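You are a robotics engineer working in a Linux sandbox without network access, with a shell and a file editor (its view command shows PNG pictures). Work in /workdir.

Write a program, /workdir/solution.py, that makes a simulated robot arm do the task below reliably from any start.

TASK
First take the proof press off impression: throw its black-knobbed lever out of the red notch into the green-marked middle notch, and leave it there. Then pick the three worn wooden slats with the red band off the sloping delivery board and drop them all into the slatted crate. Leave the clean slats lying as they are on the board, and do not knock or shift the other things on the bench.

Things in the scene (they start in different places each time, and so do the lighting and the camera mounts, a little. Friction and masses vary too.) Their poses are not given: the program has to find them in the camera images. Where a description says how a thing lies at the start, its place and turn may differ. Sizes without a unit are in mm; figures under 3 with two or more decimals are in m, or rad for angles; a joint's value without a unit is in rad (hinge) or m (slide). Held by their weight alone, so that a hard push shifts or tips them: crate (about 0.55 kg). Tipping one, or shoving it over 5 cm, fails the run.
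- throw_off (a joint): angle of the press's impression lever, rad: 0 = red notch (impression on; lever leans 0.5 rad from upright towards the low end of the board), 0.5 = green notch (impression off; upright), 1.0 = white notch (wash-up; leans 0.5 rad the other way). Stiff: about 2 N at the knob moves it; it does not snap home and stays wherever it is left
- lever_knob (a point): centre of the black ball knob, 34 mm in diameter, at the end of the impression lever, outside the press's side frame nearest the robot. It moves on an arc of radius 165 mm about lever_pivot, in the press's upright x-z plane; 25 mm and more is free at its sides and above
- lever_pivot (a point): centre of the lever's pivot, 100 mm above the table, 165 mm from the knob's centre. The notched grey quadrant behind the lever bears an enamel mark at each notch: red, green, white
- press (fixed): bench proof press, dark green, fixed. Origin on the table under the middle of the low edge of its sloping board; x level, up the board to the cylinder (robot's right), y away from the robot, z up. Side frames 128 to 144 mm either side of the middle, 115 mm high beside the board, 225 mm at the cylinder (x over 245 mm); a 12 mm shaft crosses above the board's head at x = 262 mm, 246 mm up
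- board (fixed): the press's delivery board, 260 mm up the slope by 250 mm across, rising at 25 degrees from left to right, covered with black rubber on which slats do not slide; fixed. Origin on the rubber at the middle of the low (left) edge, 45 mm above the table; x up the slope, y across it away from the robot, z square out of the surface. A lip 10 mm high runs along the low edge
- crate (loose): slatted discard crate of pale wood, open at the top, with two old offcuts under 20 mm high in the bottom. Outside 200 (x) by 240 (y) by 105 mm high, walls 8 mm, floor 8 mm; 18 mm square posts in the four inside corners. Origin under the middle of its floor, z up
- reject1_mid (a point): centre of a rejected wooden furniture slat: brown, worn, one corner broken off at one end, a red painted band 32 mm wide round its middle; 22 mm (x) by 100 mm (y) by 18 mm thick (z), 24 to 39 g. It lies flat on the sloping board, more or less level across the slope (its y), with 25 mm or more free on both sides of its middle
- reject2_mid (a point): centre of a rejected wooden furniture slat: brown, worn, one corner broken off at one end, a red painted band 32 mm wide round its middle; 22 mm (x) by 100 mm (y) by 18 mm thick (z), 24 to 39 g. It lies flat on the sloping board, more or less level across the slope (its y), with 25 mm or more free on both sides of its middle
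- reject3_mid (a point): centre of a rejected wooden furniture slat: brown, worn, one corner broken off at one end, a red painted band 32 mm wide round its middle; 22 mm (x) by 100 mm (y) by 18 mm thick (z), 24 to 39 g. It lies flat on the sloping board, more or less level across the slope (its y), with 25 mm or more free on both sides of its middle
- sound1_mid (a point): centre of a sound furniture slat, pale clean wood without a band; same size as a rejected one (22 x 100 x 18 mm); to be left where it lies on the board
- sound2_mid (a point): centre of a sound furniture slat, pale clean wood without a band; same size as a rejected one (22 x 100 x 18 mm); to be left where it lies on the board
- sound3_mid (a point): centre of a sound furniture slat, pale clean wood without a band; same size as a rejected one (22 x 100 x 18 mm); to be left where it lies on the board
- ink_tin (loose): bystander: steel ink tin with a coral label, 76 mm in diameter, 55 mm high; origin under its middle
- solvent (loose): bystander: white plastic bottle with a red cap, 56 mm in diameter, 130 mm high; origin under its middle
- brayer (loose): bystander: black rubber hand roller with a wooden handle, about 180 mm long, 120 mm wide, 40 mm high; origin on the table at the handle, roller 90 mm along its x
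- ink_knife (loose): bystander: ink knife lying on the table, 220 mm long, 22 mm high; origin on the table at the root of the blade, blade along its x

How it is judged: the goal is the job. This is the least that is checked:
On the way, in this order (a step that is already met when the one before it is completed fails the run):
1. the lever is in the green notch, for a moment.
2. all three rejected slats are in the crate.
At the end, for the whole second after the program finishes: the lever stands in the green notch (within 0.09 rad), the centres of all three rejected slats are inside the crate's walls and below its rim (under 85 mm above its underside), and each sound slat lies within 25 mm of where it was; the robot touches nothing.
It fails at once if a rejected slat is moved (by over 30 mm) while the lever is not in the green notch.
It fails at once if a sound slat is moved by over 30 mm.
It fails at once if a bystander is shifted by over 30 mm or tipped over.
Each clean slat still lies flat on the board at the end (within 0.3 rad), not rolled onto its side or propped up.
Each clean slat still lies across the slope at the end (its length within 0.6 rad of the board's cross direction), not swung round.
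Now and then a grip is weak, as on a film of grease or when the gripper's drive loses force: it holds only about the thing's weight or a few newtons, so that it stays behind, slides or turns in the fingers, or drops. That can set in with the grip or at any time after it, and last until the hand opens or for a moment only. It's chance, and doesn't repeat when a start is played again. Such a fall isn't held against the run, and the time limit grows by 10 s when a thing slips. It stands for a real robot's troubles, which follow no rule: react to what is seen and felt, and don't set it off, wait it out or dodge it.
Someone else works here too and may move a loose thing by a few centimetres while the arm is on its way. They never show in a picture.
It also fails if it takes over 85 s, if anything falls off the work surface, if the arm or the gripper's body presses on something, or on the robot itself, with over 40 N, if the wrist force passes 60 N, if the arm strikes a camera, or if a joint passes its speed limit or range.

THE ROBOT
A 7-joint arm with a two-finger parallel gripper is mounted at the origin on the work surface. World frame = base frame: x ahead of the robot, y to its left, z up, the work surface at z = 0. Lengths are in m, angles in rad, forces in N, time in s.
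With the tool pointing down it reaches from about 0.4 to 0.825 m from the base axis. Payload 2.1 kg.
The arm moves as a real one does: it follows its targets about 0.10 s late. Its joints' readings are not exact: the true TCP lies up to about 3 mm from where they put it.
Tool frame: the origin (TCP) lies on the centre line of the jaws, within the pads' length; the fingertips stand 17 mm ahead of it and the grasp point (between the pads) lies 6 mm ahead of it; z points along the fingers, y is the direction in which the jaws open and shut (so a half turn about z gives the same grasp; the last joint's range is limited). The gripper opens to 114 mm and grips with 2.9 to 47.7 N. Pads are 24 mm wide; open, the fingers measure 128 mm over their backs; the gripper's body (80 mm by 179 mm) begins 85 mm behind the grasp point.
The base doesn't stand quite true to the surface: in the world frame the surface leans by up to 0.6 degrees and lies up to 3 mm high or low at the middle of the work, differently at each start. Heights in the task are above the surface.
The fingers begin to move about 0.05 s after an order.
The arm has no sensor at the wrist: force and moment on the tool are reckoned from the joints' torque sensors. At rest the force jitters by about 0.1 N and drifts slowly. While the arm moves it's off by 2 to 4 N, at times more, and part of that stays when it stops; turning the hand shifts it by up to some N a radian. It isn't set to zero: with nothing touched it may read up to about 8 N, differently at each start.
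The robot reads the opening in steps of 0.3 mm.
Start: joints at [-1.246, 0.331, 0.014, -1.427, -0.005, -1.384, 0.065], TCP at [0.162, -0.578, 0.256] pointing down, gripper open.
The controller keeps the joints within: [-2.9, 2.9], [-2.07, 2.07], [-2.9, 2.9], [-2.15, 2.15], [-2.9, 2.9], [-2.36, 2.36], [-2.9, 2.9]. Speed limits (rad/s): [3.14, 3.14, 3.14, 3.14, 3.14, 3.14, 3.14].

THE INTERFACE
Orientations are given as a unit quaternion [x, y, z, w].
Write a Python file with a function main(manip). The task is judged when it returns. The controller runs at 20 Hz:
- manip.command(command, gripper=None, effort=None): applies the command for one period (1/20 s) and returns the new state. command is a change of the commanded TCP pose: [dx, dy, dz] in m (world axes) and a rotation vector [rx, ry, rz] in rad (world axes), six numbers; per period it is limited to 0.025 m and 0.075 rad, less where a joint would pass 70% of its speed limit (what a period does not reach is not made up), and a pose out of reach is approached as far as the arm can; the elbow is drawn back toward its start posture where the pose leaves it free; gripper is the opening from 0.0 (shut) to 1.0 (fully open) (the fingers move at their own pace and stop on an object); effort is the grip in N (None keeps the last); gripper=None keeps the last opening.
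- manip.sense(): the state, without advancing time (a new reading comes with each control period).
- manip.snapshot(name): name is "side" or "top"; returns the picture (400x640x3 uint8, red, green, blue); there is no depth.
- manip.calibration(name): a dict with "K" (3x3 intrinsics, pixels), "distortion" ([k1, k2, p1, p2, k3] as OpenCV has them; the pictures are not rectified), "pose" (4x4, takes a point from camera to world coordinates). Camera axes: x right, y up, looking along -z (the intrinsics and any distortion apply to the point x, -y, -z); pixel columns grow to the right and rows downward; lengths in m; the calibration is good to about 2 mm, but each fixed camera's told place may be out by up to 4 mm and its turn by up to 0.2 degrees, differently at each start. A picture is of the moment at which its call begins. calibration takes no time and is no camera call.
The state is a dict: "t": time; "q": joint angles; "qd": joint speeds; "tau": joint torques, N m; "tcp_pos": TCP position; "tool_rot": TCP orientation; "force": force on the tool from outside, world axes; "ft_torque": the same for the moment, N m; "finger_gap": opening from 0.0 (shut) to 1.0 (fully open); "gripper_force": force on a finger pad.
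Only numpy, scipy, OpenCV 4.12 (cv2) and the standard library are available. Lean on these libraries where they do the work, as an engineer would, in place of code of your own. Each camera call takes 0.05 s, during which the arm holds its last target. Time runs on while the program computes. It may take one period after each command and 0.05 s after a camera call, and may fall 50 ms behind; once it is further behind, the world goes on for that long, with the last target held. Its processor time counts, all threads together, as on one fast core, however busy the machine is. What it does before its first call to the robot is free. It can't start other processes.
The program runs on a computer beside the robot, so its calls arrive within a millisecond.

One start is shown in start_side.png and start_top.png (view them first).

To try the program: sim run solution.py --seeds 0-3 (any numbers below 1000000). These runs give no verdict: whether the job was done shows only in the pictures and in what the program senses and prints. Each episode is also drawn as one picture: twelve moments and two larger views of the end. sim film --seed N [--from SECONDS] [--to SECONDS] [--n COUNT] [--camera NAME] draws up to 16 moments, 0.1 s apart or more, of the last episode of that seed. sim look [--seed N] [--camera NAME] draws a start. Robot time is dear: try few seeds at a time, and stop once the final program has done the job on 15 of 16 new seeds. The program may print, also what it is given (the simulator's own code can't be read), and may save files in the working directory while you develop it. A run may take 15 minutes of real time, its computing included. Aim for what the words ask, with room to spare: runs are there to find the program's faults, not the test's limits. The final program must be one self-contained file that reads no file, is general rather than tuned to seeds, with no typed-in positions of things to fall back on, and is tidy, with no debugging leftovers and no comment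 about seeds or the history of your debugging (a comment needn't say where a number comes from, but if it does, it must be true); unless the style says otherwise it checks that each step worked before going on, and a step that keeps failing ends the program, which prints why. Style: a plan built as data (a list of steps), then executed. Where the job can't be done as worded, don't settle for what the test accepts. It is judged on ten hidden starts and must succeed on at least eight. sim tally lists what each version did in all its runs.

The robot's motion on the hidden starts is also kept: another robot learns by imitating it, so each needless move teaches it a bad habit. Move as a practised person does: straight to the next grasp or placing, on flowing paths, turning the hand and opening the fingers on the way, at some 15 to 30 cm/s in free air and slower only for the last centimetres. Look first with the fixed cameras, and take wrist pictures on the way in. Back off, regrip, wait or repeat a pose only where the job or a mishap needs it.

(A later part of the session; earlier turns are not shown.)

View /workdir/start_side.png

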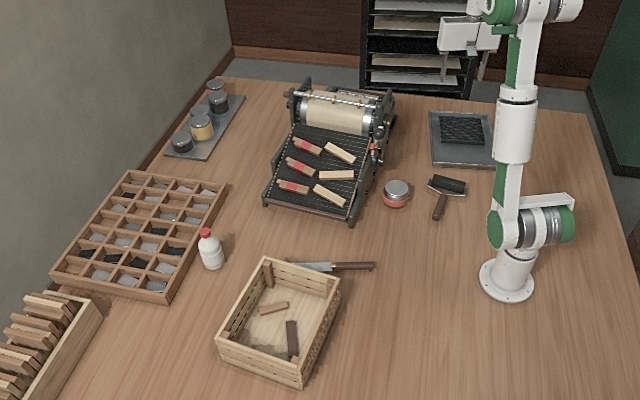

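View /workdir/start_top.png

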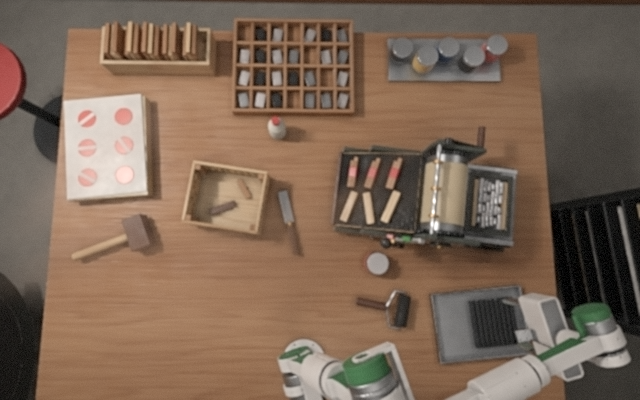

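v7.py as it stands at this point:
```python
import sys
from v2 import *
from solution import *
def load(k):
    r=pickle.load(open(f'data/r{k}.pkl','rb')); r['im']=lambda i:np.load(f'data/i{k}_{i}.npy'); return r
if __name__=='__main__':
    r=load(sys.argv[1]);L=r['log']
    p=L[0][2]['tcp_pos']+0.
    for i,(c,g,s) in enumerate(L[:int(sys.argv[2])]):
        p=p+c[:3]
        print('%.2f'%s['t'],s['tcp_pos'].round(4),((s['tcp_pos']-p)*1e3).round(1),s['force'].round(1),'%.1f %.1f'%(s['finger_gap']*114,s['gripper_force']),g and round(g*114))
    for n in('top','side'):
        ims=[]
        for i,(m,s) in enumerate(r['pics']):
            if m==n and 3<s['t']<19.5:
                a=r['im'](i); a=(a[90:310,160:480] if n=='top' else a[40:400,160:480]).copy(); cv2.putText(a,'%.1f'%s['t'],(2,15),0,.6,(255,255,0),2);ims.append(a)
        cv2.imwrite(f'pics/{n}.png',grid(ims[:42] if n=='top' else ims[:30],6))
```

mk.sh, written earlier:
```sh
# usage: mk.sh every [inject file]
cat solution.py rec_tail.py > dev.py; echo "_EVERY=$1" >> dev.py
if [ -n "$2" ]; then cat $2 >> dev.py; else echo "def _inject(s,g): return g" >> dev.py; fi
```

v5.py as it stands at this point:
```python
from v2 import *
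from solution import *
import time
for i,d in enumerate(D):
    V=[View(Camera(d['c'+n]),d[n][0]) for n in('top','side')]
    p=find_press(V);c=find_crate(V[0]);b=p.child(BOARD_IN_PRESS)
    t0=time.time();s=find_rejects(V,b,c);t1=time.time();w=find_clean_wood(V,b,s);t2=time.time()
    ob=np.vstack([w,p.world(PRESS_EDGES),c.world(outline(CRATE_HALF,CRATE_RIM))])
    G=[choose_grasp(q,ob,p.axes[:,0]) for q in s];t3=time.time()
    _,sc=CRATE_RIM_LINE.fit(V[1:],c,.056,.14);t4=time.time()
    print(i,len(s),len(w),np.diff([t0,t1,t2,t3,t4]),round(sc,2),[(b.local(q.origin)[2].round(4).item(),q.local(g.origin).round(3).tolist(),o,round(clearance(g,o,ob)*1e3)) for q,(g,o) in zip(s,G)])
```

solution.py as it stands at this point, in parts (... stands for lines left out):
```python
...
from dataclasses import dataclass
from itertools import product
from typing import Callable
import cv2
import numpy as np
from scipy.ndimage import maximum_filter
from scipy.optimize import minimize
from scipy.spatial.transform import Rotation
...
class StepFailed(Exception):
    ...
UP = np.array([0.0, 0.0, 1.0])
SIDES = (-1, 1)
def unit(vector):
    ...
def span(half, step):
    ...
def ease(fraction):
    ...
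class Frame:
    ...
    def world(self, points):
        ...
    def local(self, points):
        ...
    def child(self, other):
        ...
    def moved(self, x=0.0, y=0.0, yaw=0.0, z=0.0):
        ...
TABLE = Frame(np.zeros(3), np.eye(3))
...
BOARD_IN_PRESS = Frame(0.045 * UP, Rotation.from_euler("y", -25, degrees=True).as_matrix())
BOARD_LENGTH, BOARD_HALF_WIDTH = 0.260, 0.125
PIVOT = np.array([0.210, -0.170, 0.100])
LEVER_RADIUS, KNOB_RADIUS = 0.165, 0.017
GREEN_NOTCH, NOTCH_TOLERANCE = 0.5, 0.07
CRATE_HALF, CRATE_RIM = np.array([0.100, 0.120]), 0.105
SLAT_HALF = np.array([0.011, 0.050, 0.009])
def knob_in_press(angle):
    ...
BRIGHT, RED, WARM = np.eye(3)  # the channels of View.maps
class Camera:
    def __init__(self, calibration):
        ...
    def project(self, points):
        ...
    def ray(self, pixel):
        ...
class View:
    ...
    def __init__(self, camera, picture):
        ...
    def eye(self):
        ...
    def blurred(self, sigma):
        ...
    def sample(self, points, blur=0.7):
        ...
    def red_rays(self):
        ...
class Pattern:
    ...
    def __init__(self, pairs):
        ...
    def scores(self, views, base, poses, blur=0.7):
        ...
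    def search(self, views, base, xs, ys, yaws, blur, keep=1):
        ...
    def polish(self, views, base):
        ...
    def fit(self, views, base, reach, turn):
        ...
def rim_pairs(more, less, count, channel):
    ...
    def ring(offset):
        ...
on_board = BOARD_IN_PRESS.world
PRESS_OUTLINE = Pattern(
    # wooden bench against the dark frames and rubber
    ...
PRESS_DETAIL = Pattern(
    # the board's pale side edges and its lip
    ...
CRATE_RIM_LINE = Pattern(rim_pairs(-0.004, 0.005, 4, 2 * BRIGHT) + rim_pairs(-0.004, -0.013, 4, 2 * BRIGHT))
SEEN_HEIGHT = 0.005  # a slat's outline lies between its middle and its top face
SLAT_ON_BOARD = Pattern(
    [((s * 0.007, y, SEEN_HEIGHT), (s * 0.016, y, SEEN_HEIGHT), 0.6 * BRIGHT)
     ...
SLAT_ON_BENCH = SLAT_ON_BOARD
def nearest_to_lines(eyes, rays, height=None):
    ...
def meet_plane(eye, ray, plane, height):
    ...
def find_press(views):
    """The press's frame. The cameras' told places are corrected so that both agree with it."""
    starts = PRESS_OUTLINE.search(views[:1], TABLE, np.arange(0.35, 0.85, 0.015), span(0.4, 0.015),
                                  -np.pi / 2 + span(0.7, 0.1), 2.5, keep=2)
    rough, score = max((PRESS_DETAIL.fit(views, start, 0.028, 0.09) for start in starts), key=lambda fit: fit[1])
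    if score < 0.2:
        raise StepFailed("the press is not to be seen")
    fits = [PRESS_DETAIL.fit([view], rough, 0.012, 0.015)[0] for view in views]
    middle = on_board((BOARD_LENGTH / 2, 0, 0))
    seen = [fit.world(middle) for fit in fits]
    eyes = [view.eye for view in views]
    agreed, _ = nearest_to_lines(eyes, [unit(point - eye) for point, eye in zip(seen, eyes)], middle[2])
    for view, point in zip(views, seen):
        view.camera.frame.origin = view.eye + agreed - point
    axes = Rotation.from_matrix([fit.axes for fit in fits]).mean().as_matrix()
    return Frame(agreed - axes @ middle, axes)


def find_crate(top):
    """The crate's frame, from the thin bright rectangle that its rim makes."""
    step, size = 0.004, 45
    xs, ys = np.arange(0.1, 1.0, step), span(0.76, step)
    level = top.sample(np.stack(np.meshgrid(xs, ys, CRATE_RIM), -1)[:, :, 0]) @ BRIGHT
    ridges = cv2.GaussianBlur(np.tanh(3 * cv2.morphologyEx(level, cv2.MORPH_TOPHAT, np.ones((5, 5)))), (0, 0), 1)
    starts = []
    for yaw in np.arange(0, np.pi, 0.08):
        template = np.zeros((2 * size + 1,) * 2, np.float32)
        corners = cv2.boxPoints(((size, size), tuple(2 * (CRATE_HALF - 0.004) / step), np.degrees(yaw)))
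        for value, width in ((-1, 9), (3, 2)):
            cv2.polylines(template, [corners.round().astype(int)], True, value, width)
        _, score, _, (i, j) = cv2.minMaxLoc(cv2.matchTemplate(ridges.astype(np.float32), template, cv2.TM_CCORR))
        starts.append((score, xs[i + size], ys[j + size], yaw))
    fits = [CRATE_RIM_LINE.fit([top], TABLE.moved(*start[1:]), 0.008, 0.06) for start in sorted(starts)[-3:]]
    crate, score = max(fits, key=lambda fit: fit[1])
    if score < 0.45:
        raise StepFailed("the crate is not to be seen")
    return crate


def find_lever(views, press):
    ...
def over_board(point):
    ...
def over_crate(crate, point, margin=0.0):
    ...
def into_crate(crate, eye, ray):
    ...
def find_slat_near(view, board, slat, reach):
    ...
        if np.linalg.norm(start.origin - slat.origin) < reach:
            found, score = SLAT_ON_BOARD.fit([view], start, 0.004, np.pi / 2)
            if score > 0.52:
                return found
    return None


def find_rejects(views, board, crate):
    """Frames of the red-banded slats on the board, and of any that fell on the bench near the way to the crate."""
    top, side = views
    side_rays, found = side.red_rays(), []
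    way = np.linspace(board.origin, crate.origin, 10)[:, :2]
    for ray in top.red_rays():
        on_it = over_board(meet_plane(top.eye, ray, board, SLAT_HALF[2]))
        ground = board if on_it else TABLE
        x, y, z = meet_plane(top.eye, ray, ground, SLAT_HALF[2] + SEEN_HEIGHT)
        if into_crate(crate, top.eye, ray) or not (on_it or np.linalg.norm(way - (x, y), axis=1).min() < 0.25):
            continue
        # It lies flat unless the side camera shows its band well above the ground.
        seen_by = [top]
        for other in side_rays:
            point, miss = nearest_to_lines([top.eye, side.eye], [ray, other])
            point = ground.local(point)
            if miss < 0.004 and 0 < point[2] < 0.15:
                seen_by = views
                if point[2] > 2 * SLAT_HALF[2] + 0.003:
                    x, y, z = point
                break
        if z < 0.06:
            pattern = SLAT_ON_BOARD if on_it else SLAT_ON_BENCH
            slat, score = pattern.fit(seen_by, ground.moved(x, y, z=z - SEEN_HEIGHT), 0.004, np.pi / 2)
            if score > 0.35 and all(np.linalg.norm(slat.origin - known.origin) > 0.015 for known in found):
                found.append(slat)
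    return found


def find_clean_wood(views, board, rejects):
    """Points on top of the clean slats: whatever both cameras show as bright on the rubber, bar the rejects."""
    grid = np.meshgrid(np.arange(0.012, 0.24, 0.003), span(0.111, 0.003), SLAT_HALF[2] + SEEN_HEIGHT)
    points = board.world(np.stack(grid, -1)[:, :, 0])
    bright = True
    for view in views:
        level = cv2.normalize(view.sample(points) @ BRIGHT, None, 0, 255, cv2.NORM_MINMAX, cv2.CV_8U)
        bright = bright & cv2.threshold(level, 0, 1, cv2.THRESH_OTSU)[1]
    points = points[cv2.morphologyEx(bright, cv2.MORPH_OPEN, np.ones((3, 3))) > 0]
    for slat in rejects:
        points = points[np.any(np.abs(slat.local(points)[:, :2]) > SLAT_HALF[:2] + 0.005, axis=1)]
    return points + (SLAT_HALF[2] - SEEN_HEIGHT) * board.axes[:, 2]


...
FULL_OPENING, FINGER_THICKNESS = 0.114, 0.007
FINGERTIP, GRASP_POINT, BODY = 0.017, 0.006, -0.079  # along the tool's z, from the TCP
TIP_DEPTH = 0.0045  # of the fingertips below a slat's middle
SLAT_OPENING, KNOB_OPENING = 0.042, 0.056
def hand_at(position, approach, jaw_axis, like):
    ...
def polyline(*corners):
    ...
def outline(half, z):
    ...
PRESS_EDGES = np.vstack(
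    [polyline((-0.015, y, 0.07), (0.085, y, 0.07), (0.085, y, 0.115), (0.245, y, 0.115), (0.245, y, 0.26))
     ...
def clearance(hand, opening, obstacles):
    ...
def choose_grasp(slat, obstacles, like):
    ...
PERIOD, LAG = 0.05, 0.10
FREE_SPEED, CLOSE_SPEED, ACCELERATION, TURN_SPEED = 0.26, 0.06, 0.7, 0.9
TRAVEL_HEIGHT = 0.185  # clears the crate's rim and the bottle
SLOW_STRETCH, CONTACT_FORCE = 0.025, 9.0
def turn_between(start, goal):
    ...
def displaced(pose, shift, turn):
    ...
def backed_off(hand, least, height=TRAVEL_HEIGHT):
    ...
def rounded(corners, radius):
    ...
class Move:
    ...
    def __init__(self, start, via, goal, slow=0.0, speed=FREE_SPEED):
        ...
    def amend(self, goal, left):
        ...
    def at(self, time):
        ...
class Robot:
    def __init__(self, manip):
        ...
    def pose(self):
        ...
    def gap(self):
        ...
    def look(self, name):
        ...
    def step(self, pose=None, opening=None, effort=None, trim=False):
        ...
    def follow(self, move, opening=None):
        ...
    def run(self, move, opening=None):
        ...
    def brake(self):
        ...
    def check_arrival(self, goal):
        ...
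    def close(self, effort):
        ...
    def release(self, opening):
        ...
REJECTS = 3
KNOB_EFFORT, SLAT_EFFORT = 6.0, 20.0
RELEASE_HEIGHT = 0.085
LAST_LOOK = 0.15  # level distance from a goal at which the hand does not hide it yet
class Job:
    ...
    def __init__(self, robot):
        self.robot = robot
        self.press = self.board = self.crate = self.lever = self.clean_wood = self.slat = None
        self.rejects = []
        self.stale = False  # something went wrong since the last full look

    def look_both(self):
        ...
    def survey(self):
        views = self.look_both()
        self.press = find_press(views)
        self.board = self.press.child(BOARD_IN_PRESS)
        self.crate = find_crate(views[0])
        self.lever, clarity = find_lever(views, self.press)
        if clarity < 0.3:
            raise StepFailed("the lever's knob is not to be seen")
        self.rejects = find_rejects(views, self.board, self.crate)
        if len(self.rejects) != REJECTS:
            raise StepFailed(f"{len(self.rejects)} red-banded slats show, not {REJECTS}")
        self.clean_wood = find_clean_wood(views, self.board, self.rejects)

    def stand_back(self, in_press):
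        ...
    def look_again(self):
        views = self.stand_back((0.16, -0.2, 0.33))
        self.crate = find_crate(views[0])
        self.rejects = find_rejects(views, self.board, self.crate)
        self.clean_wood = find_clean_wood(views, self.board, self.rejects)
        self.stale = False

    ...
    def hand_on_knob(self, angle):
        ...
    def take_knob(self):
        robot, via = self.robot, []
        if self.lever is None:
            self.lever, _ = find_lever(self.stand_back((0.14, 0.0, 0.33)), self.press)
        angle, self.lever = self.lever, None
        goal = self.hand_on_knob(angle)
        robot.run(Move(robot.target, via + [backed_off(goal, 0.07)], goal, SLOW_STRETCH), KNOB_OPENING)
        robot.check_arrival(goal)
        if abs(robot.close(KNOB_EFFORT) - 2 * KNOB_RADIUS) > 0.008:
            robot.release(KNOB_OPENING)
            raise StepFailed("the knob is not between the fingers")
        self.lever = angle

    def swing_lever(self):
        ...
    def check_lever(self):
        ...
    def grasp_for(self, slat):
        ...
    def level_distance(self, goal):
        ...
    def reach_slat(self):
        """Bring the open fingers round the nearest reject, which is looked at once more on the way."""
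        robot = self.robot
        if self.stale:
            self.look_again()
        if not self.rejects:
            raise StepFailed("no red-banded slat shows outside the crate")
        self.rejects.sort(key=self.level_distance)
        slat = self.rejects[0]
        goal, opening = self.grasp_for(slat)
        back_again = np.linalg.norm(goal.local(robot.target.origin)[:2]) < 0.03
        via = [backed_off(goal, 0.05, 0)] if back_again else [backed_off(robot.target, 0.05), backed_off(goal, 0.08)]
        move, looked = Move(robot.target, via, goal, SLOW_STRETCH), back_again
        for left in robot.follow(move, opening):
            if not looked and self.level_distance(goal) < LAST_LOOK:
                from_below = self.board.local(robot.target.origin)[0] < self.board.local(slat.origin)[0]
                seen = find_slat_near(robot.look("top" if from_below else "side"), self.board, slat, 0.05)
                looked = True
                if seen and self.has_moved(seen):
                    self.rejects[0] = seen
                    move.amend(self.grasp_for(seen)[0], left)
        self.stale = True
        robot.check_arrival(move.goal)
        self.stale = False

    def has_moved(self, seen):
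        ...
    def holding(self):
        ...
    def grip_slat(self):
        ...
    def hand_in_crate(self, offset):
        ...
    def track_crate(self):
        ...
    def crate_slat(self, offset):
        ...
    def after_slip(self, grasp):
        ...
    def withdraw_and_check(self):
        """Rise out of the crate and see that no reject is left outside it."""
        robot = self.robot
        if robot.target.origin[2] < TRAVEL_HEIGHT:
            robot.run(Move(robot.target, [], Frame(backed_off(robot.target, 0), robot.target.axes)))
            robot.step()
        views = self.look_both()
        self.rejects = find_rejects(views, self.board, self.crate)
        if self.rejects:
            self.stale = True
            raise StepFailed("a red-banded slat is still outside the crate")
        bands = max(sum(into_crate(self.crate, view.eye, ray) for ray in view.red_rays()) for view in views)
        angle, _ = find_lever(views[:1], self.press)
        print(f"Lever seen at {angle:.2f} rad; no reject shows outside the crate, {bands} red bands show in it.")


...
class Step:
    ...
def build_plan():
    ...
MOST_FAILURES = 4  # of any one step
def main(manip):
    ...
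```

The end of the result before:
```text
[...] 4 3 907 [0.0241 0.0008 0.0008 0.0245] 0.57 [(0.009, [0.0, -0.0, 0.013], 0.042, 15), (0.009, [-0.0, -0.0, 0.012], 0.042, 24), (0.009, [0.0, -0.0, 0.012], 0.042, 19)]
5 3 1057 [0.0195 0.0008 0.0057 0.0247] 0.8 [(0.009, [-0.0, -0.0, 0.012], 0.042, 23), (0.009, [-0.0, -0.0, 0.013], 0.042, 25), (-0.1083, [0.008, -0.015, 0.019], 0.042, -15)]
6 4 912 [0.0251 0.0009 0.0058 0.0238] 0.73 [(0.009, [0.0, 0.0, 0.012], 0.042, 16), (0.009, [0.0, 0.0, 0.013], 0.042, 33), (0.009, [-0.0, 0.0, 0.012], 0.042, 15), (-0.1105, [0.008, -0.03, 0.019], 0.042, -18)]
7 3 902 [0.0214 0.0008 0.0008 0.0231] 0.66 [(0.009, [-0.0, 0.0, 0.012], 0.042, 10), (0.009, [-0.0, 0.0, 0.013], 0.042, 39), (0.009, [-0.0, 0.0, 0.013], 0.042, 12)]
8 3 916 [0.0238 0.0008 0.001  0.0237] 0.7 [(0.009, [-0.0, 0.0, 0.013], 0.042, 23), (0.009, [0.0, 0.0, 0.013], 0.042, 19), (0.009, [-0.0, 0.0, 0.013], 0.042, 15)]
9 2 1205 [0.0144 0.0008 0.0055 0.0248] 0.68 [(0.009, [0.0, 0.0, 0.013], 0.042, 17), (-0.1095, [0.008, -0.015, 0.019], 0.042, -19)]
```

```bash
cd /workdir; python3 - <<'E'
s=open('solution.py').read()
a=s.index('def find_rejects(views'); b=s.index('def find_clean_wood')
s=s[:a]+'''def hits_board(board, eye, ray):
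    return over_board(meet_plane(eye, ray, board, SLAT_HALF[2]))


def find_rejects(views, board, crate, other_reds):
    """Frames of the red-banded slats on the board, and of any that fell on the bench near the way to the crate.

    other_reds are the top camera's lines of sight to red things that are known not to be slats."""
    top, side = views
    side_rays, found = side.red_rays(), []
    way = np.linspace(board.origin, crate.origin, 10)[:, :2]
    for ray in top.red_rays():
        ground = board if hits_board(board, top.eye, ray) else TABLE
        band = meet_plane(top.eye, ray, ground, SLAT_HALF[2] + SEEN_HEIGHT)
        if (into_crate(crate, top.eye, ray) or any(np.linalg.norm(ray - known) < 0.01 for known in other_reds)
                or ground is TABLE and np.linalg.norm(way - band[:2], axis=1).min() > 0.25):
            continue
        # It lies flat on the ground unless the side camera shows its band well above that.
        crossings = [nearest_to_lines([top.eye, side.eye], [ray, other]) for other in side_rays]
        crossings = [ground.local(point) for point, miss in crossings if miss < 0.005]
        crossings = sorted((point for point in crossings if 0 < point[2] < 0.06), key=lambda point: point[2])
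        if crossings and crossings[0][2] > 2 * SLAT_HALF[2] + 0.003:
            band = crossings[0]
        pattern = SLAT_ON_BOARD if ground is board else SLAT_ON_BENCH
        start = ground.moved(*band[:2], z=band[2] - SEEN_HEIGHT)
        slat, score = pattern.fit(views if crossings else [top], start, 0.004, np.pi / 2)
        if score > 0.35 and all(np.linalg.norm(slat.origin - known.origin) > 0.015 for known in found):
            found.append(slat)
    return found


'''+s[b:]
s=s.replace("find_rejects(views, self.board, self.crate)","find_rejects(views, self.board, self.crate, self.other_reds)")
s=s.replace("        self.rejects = []\n","        self.rejects, self.other_reds = [], []\n")
s=s.replace('''not to be seen")
        self.rejects = find''','''not to be seen")
        self.other_reds = [ray for ray in views[0].red_rays() if not hits_board(self.board, views[0].eye, ray)]
        self.rejects = find''')
s=s.replace("robot, via = self.robot, []","robot = self.robot").replace("via + [backed_off(goal, 0.07)]","[backed_off(goal, 0.07)]")
open('solution.py','w').write(s)
E
sed -i 's/find_rejects(V,b,c)/find_rejects(V,b,c,[r for r in V[0].red_rays() if not hits_board(b,V[0].eye,r)])/' v5.py
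OMP_NUM_THREADS=1 python3 v5.py
cat >> rec_tail.py <<'E'
_survey=Job.survey
def _sv(self):
    _survey(self); globals()['_job']=self; self.w0=self.clean_wood.copy()
    print('lever0 %.2f'%self.lever,'slats',[self.board.local(s.origin)[:2].round(3).tolist() for s in self.rejects])
Job.survey=_sv
_tc=Job.track_crate
def _tc2(self):
    o=self.crate; _tc(self); d=np.linalg.norm(o.origin-self.crate.origin)
    if d>.008 or o is self.crate: print('crate shift %.0f mm at %.1f'%(d*1e3,self.robot.state['t']), 'UNSEEN' if o is self.crate else '')
Job.track_crate=_tc2
_am=Job.has_moved
def _am2(self,seen):
    m=_am(self,seen)
    if m: print('slat moved',np.linalg.norm(seen.origin-self.rejects[0].origin),self.robot.state['t'])
    return m
Job.has_moved=_am2
_fs=find_slat_near
def find_slat_near(*a):
    r=_fs(*a)
    if r is None: print('slat unseen at %.1f'%_job.robot.state['t'])
    return r
_wc=Job.withdraw_and_check
def _wc2(self):
    _wc(self); v=self.robot.look('top')
    from scipy.spatial import cKDTree
    w=find_clean_wood([v],self.board,[]); print('clean wood: max dist %.1f mm'%(1e3*cKDTree(w).query(self.w0)[0].max()))
Job.withdraw_and_check=_wc2
E
sh mk.sh 0; sim run dev.py --seeds 10-13
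```

```text
0 3 879 [0.0257 0.0009 0.0009 0.0246] 0.72 [(0.009, [-0.0, -0.0, 0.012], 0.042, 31), (0.009, [-0.0, -0.0, 0.012], 0.042, 44), (0.009, [-0.0, -0.0, 0.012], 0.042, 9)]
1 3 762 [0.0252 0.0009 0.0008 0.0236] 0.86 [(0.009, [0.0, 0.0, 0.013], 0.042, 33), (0.009, [-0.0, 0.0, 0.013], 0.042, 20), (0.009, [0.0, 0.0, 0.012], 0.042, 22)]
2 3 947 [0.0246 0.0008 0.0008 0.0258] 0.77 [(0.009, [-0.0, -0.0, 0.013], 0.042, 18), (0.009, [-0.0, -0.0, 0.013], 0.042, 25), (0.009, [0.0, -0.0, 0.013], 0.042, 19)]
3 3 917 [0.0256 0.0009 0.0008 0.0259] 0.79 [(0.009, [-0.0, -0.0, 0.012], 0.042, 28), (0.009, [0.0, -0.0, 0.012], 0.042, 23), (0.009, [0.0, 0.0, 0.012], 0.042, 19)]
4 3 907 [0.0231 0.0009 0.0008 0.0248] 0.57 [(0.009, [0.0, -0.0, 0.013], 0.042, 15), (0.009, [-0.0, -0.0, 0.012], 0.042, 24), (0.009, [0.0, -0.0, 0.012], 0.042, 19)]
5 3 849 [0.0251 0.0008 0.0008 0.0262] 0.8 [(0.009, [-0.0, -0.0, 0.012], 0.042, 23), (0.009, [-0.0, -0.0, 0.012], 0.042, 12), (0.009, [-0.0, -0.0, 0.013], 0.042, 25)]
6 3 912 [0.0239 0.0008 0.0008 0.0244] 0.73 [(0.009, [0.0, 0.0, 0.012], 0.042, 16), (0.009, [0.0, 0.0, 0.013], 0.042, 33), (0.009, [-0.0, 0.0, 0.012], 0.042, 15)]
7 3 902 [0.0229 0.0009 0.0008 0.0232] 0.66 [(0.009, [-0.0, 0.0, 0.012], 0.042, 10), (0.009, [-0.0, 0.0, 0.013], 0.042, 39), (0.009, [-0.0, 0.0, 0.013], 0.042, 12)]
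8 3 916 [0.0227 0.0008 0.0008 0.0234] 0.7 [(0.009, [-0.0, 0.0, 0.013], 0.042, 23), (0.009, [0.0, 0.0, 0.013], 0.042, 19), (0.009, [-0.0, 0.0, 0.013], 0.042, 15)]
9 3 782 [0.022  0.0008 0.0009 0.0237] 0.68 [(0.009, [0.0, 0.0, 0.013], 0.042, 36), (0.009, [0.0, 0.0, 0.012], 0.042, 40), (0.009, [0.0, 0.0, 0.012], 0.042, 8)]
seed 10: stopped at 12.26 s: the force at the wrist passed 60 N (12.26 s, 0.17 s of it while the program computed)
  peaks (forces smoothed over 0.04 s; joint_speed as a share of its limit): {'wrist_N': 62.58, 'joint_speed': 0.41}
  printed:
    lever0 0.02 slats [[0.121, 0.057], [0.184, 0.057], [0.05, -0.054]]
    'check the lever' failed at 6.8 s: the lever stands at 0.39 rad.
seed 11: ran (22.94 s, 0.19 s of it while the program computed)
  peaks (forces smoothed over 0.04 s; joint_speed as a share of its limit): {'wrist_N': 8.16, 'joint_speed': 0.53}
  printed:
    lever0 -0.02 slats [[0.114, -0.058], [0.188, -0.052], [0.057, -0.061]]
    Lever seen at 0.51 rad; no reject shows outside the crate, 3 red bands show in it.
    clean wood: max dist 0.0 mm
    Job done.
    rec 3538192 t 21.6417
seed 12: ran (2.38 s, 0.58 s of it while the program computed)
  peaks (forces smoothed over 0.04 s; joint_speed as a share of its limit): {'wrist_N': 0.14, 'joint_speed': 0.0}
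  printed:
    'survey the bench' failed at 0.3 s: 1 red-banded slats show, not 3.
    'survey the bench' failed at 0.5 s: 1 red-banded slats show, not 3.
    'survey the bench' failed at 0.8 s: 1 red-banded slats show, not 3.
    'survey the bench' failed at 1.0 s: 1 red-banded slats show, not 3.
    Giving up: 'survey the bench' failed 4 times.
    rec 3628502 t 1.0833
seed 13: ran (2.48 s, 0.68 s of it while the program computed)
  peaks (forces smoothed over 0.04 s; joint_speed as a share of its limit): {'wrist_N': 0.22, 'joint_speed': 0.0}
  printed:
    'survey the bench' failed at 0.3 s: 2 red-banded slats show, not 3.
    'survey the bench' failed at 0.6 s: 2 red-banded slats show, not 3.
    'survey the bench' failed at 0.8 s: 2 red-banded slats show, not 3.
    'survey the bench' failed at 1.1 s: 2 red-banded slats show, not 3.
    Giving up: 'survey the bench' failed 4 times.
    rec 3932710 t 1.175
seed 10 drawn, picture: /workdir/pics/film_17_10.png
seed 11 drawn, picture: /workdir/pics/film_17_11.png
4 run
```

```bash
cd /workdir; sim film --seed 10 --from 2.6 --to 12.2 --n 16; ls -t data/r* | head; cat > v9.py <<'E'
from v7 import *
ims=[]
for k in sys.argv[1:]:
    r=load(k)
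    V=[View(Camera(r['cal'][n]),r['im'](i)) for i,n in enumerate(('top','side'))]
    p=find_press(V);b=p.child(BOARD_IN_PRESS);c=find_crate(V[0]);print(p.origin,c.origin,[PRESS_DETAIL.scores([v],p,[0,0,0]) for v in V])
    for i,v in enumerate(V):
        a=up(r['im'](i),1.5)
        for P in (p.world(PRESS_EDGES),c.world(outline(CRATE_HALF,CRATE_RIM))):
            for u in v.camera.project(P): cv2.circle(a,tuple((u*1.5).round().astype(int)),0,(0,255,255),-1)
        for ray in v.red_rays():
            cv2.circle(a,tuple((v.camera.project(v.eye+ray)*1.5).round().astype(int)),6,(0,0,255),1)
            if hits_board(b,v.eye,ray):
                q=meet_plane(v.eye,ray,b,.014);print(i,q,[SLAT_ON_BOARD.fit(w,b.moved(*q[:2],z=.009),.004,1.57)[1] for w in (V[:1],V[1:])])
        ims.append(a)
cv2.imwrite('pics/a.png',grid(ims,2))
E
python3 v9.py 3628502 3932710
```

View /workdir/pics/a.png

```text
picture: /workdir/pics/part_0_10.png
data/r3538192.pkl
data/r3932710.pkl
data/r3628502.pkl
data/r3615746.pkl
data/r3431302.pkl
[ 0.6222 -0.1012  0.0007] [0.5048 0.2513 0.    ] [array([0.4773]), array([0.4329])]
0 [0.188  0.0553 0.014 ] [np.float64(0.6141540732455643), np.float64(0.7329421756994374)]
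1 [0.18  0.06  0.014] [np.float64(0.6140087163781695), np.float64(0.7338987837646783)]
1 [ 0.219  -0.1244  0.014 ] [np.float64(0.3066475585420546), np.float64(0.41956977118901245)]
1 [0.1189 0.0653 0.014 ] [np.float64(0.5527203768989254), np.float64(0.7599785697089481)]
1 [0.056  0.0684 0.014 ] [np.float64(0.4920999213603812), np.float64(0.7755075656267546)]
[ 0.5943 -0.0111  0.    ] [0.5501 0.2498 0.    ] [array([0.4469]), array([0.6194])]
0 [0.0613 0.0541 0.014 ] [np.float64(0.5711823914248172), np.float64(0.7563166334959017)]
0 [ 0.1203 -0.0588  0.014 ] [np.float64(0.5837954492348518), np.float64(0.7417075521020319)]
1 [0.1803 0.061  0.014 ] [np.float64(0.5884167337934483), np.float64(0.7460758324355689)]
1 [ 0.1176 -0.0597  0.014 ] [np.float64(0.5837947632468515), np.float64(0.741503756356477)]
1 [0.0554 0.056  0.014 ] [np.float64(0.57034651343744), np.float64(0.7565973950511329)]
```

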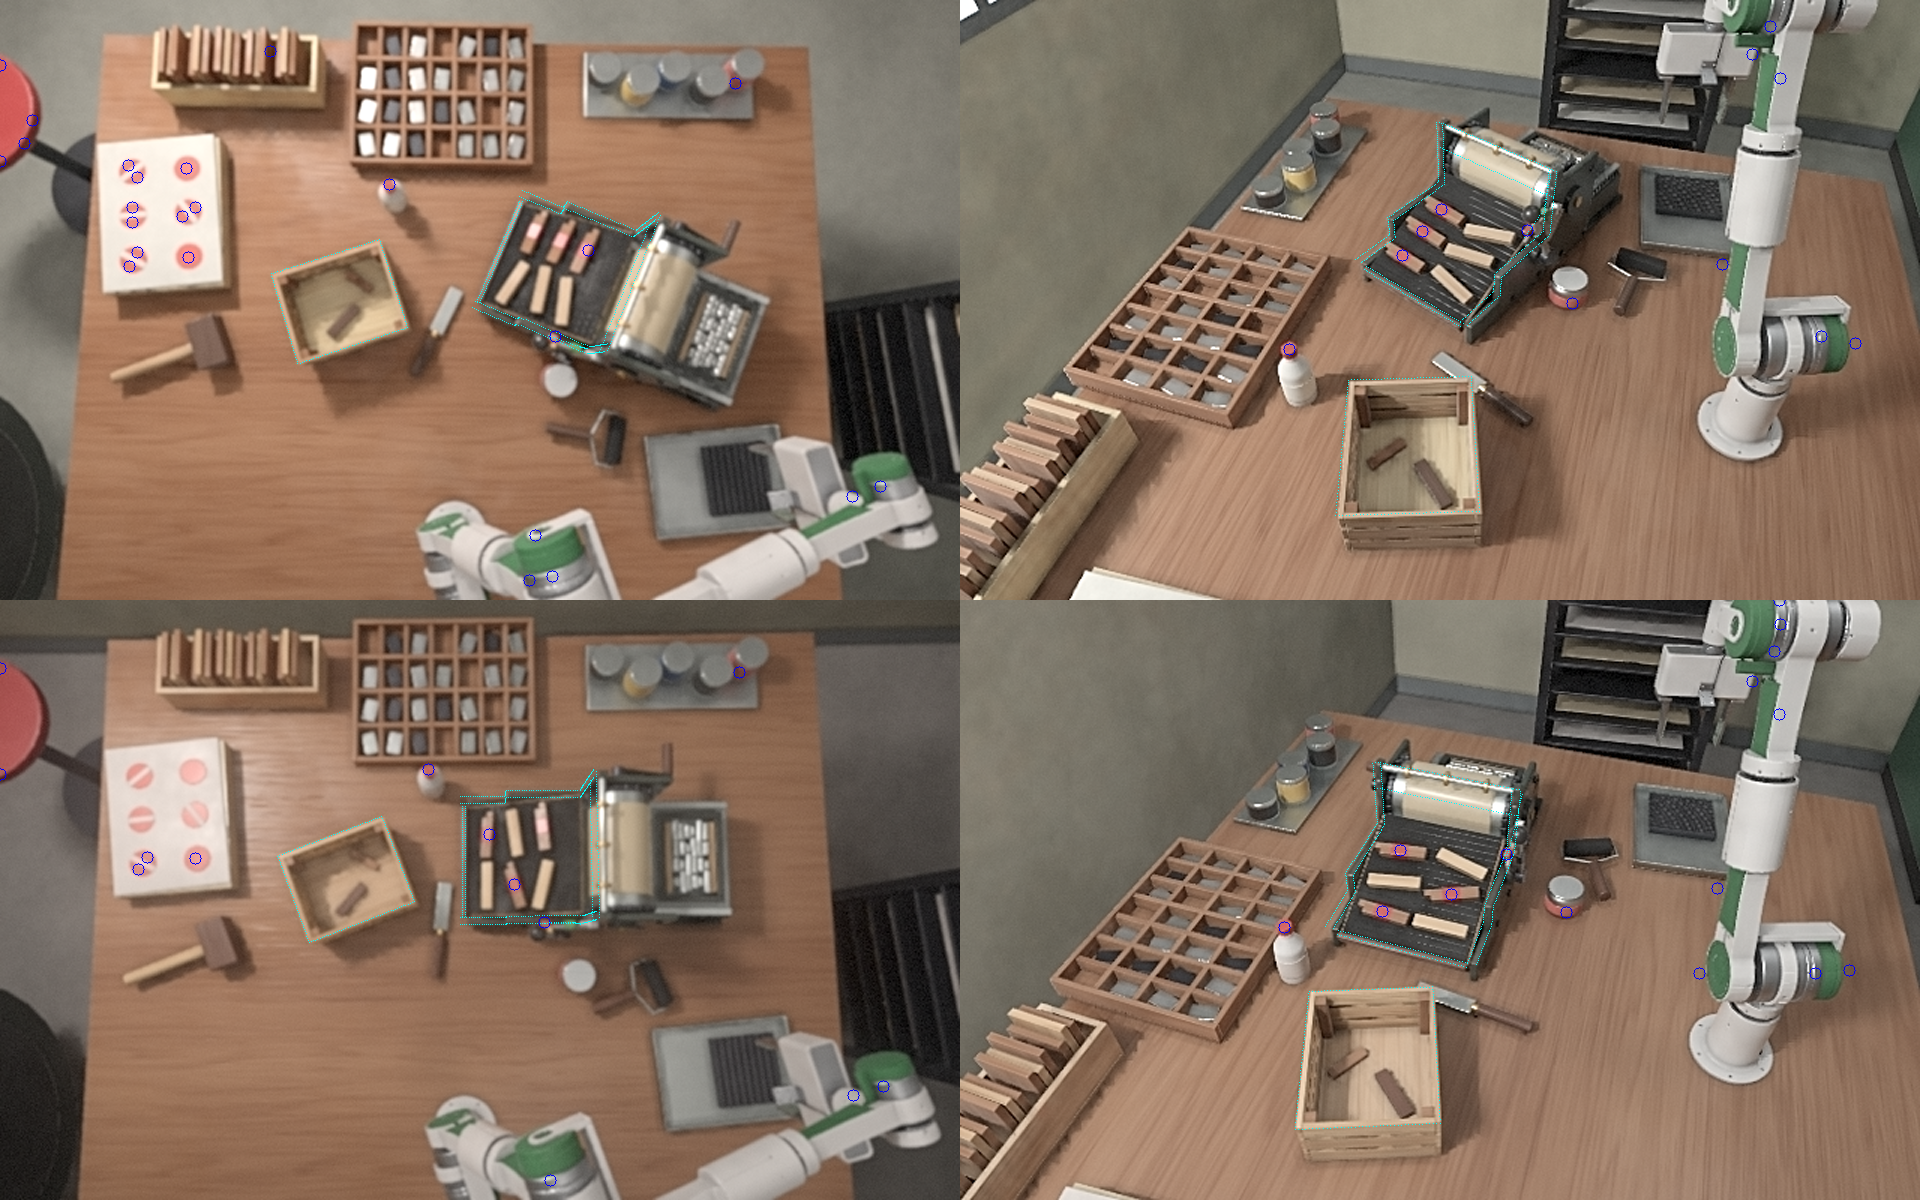

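View /workdir/pics/part_0_10.png

```bash
cd /workdir; sim film --seed 10 --from 3.0 --to 7.5 --n 16 --camera top
```

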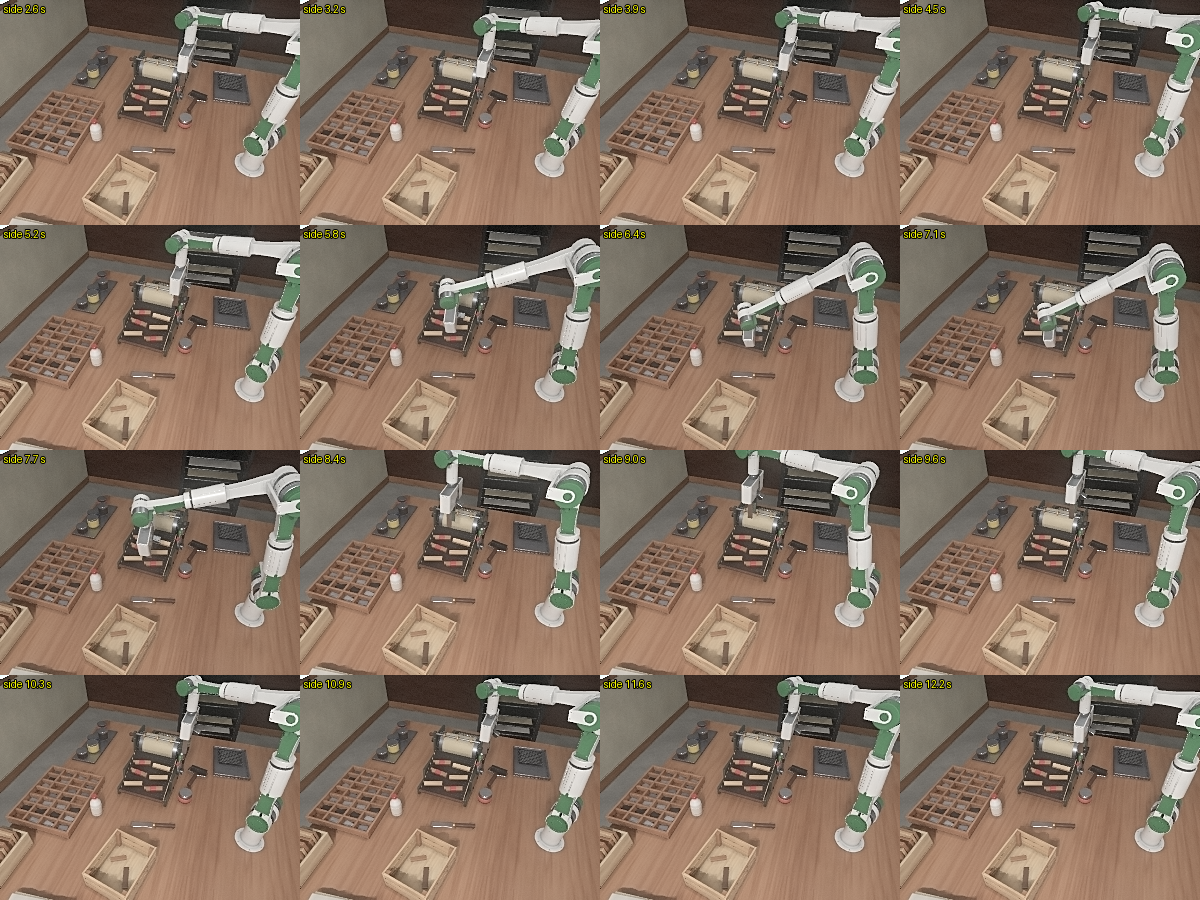

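```text
picture: /workdir/pics/part_1_10.png
```

View /workdir/pics/part_1_10.png

```bash
cd /workdir; cat >> rec_tail.py <<'E'
_step=Robot.step
def _st(self,*a,**k):
    if _STOP and self.state['t']>_STOP: raise SystemError('stop')
    return _step(self,*a,**k)
Robot.step=_st
_STOP=0
E
sh mk.sh 0; echo "_STOP=9.2" >> dev.py; sim run dev.py --seeds 10 | tail -4
```

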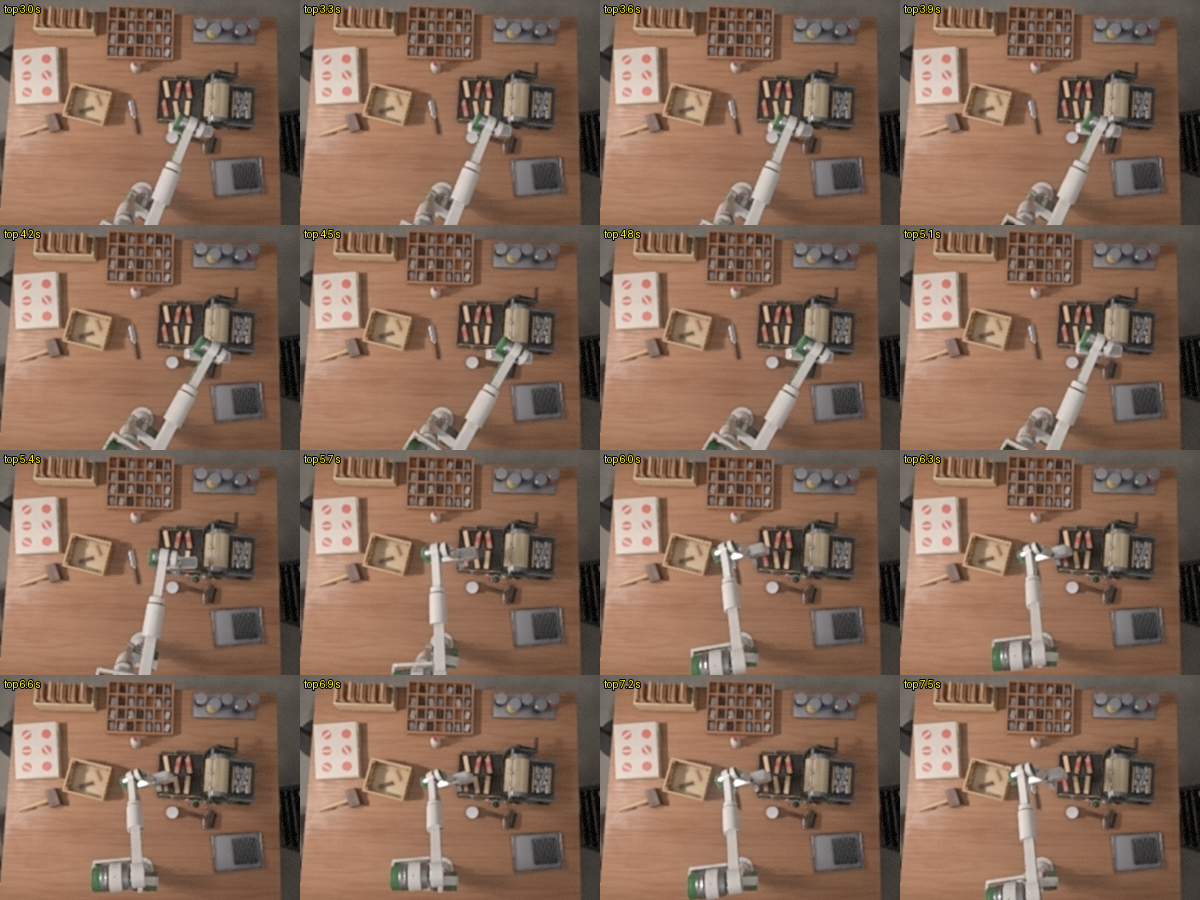

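```text
    'check the lever' failed at 6.8 s: the lever stands at 0.39 rad.
    rec 3969886 t 9.35
seed 10 drawn, picture: /workdir/pics/film_18_10.png
1 run
```

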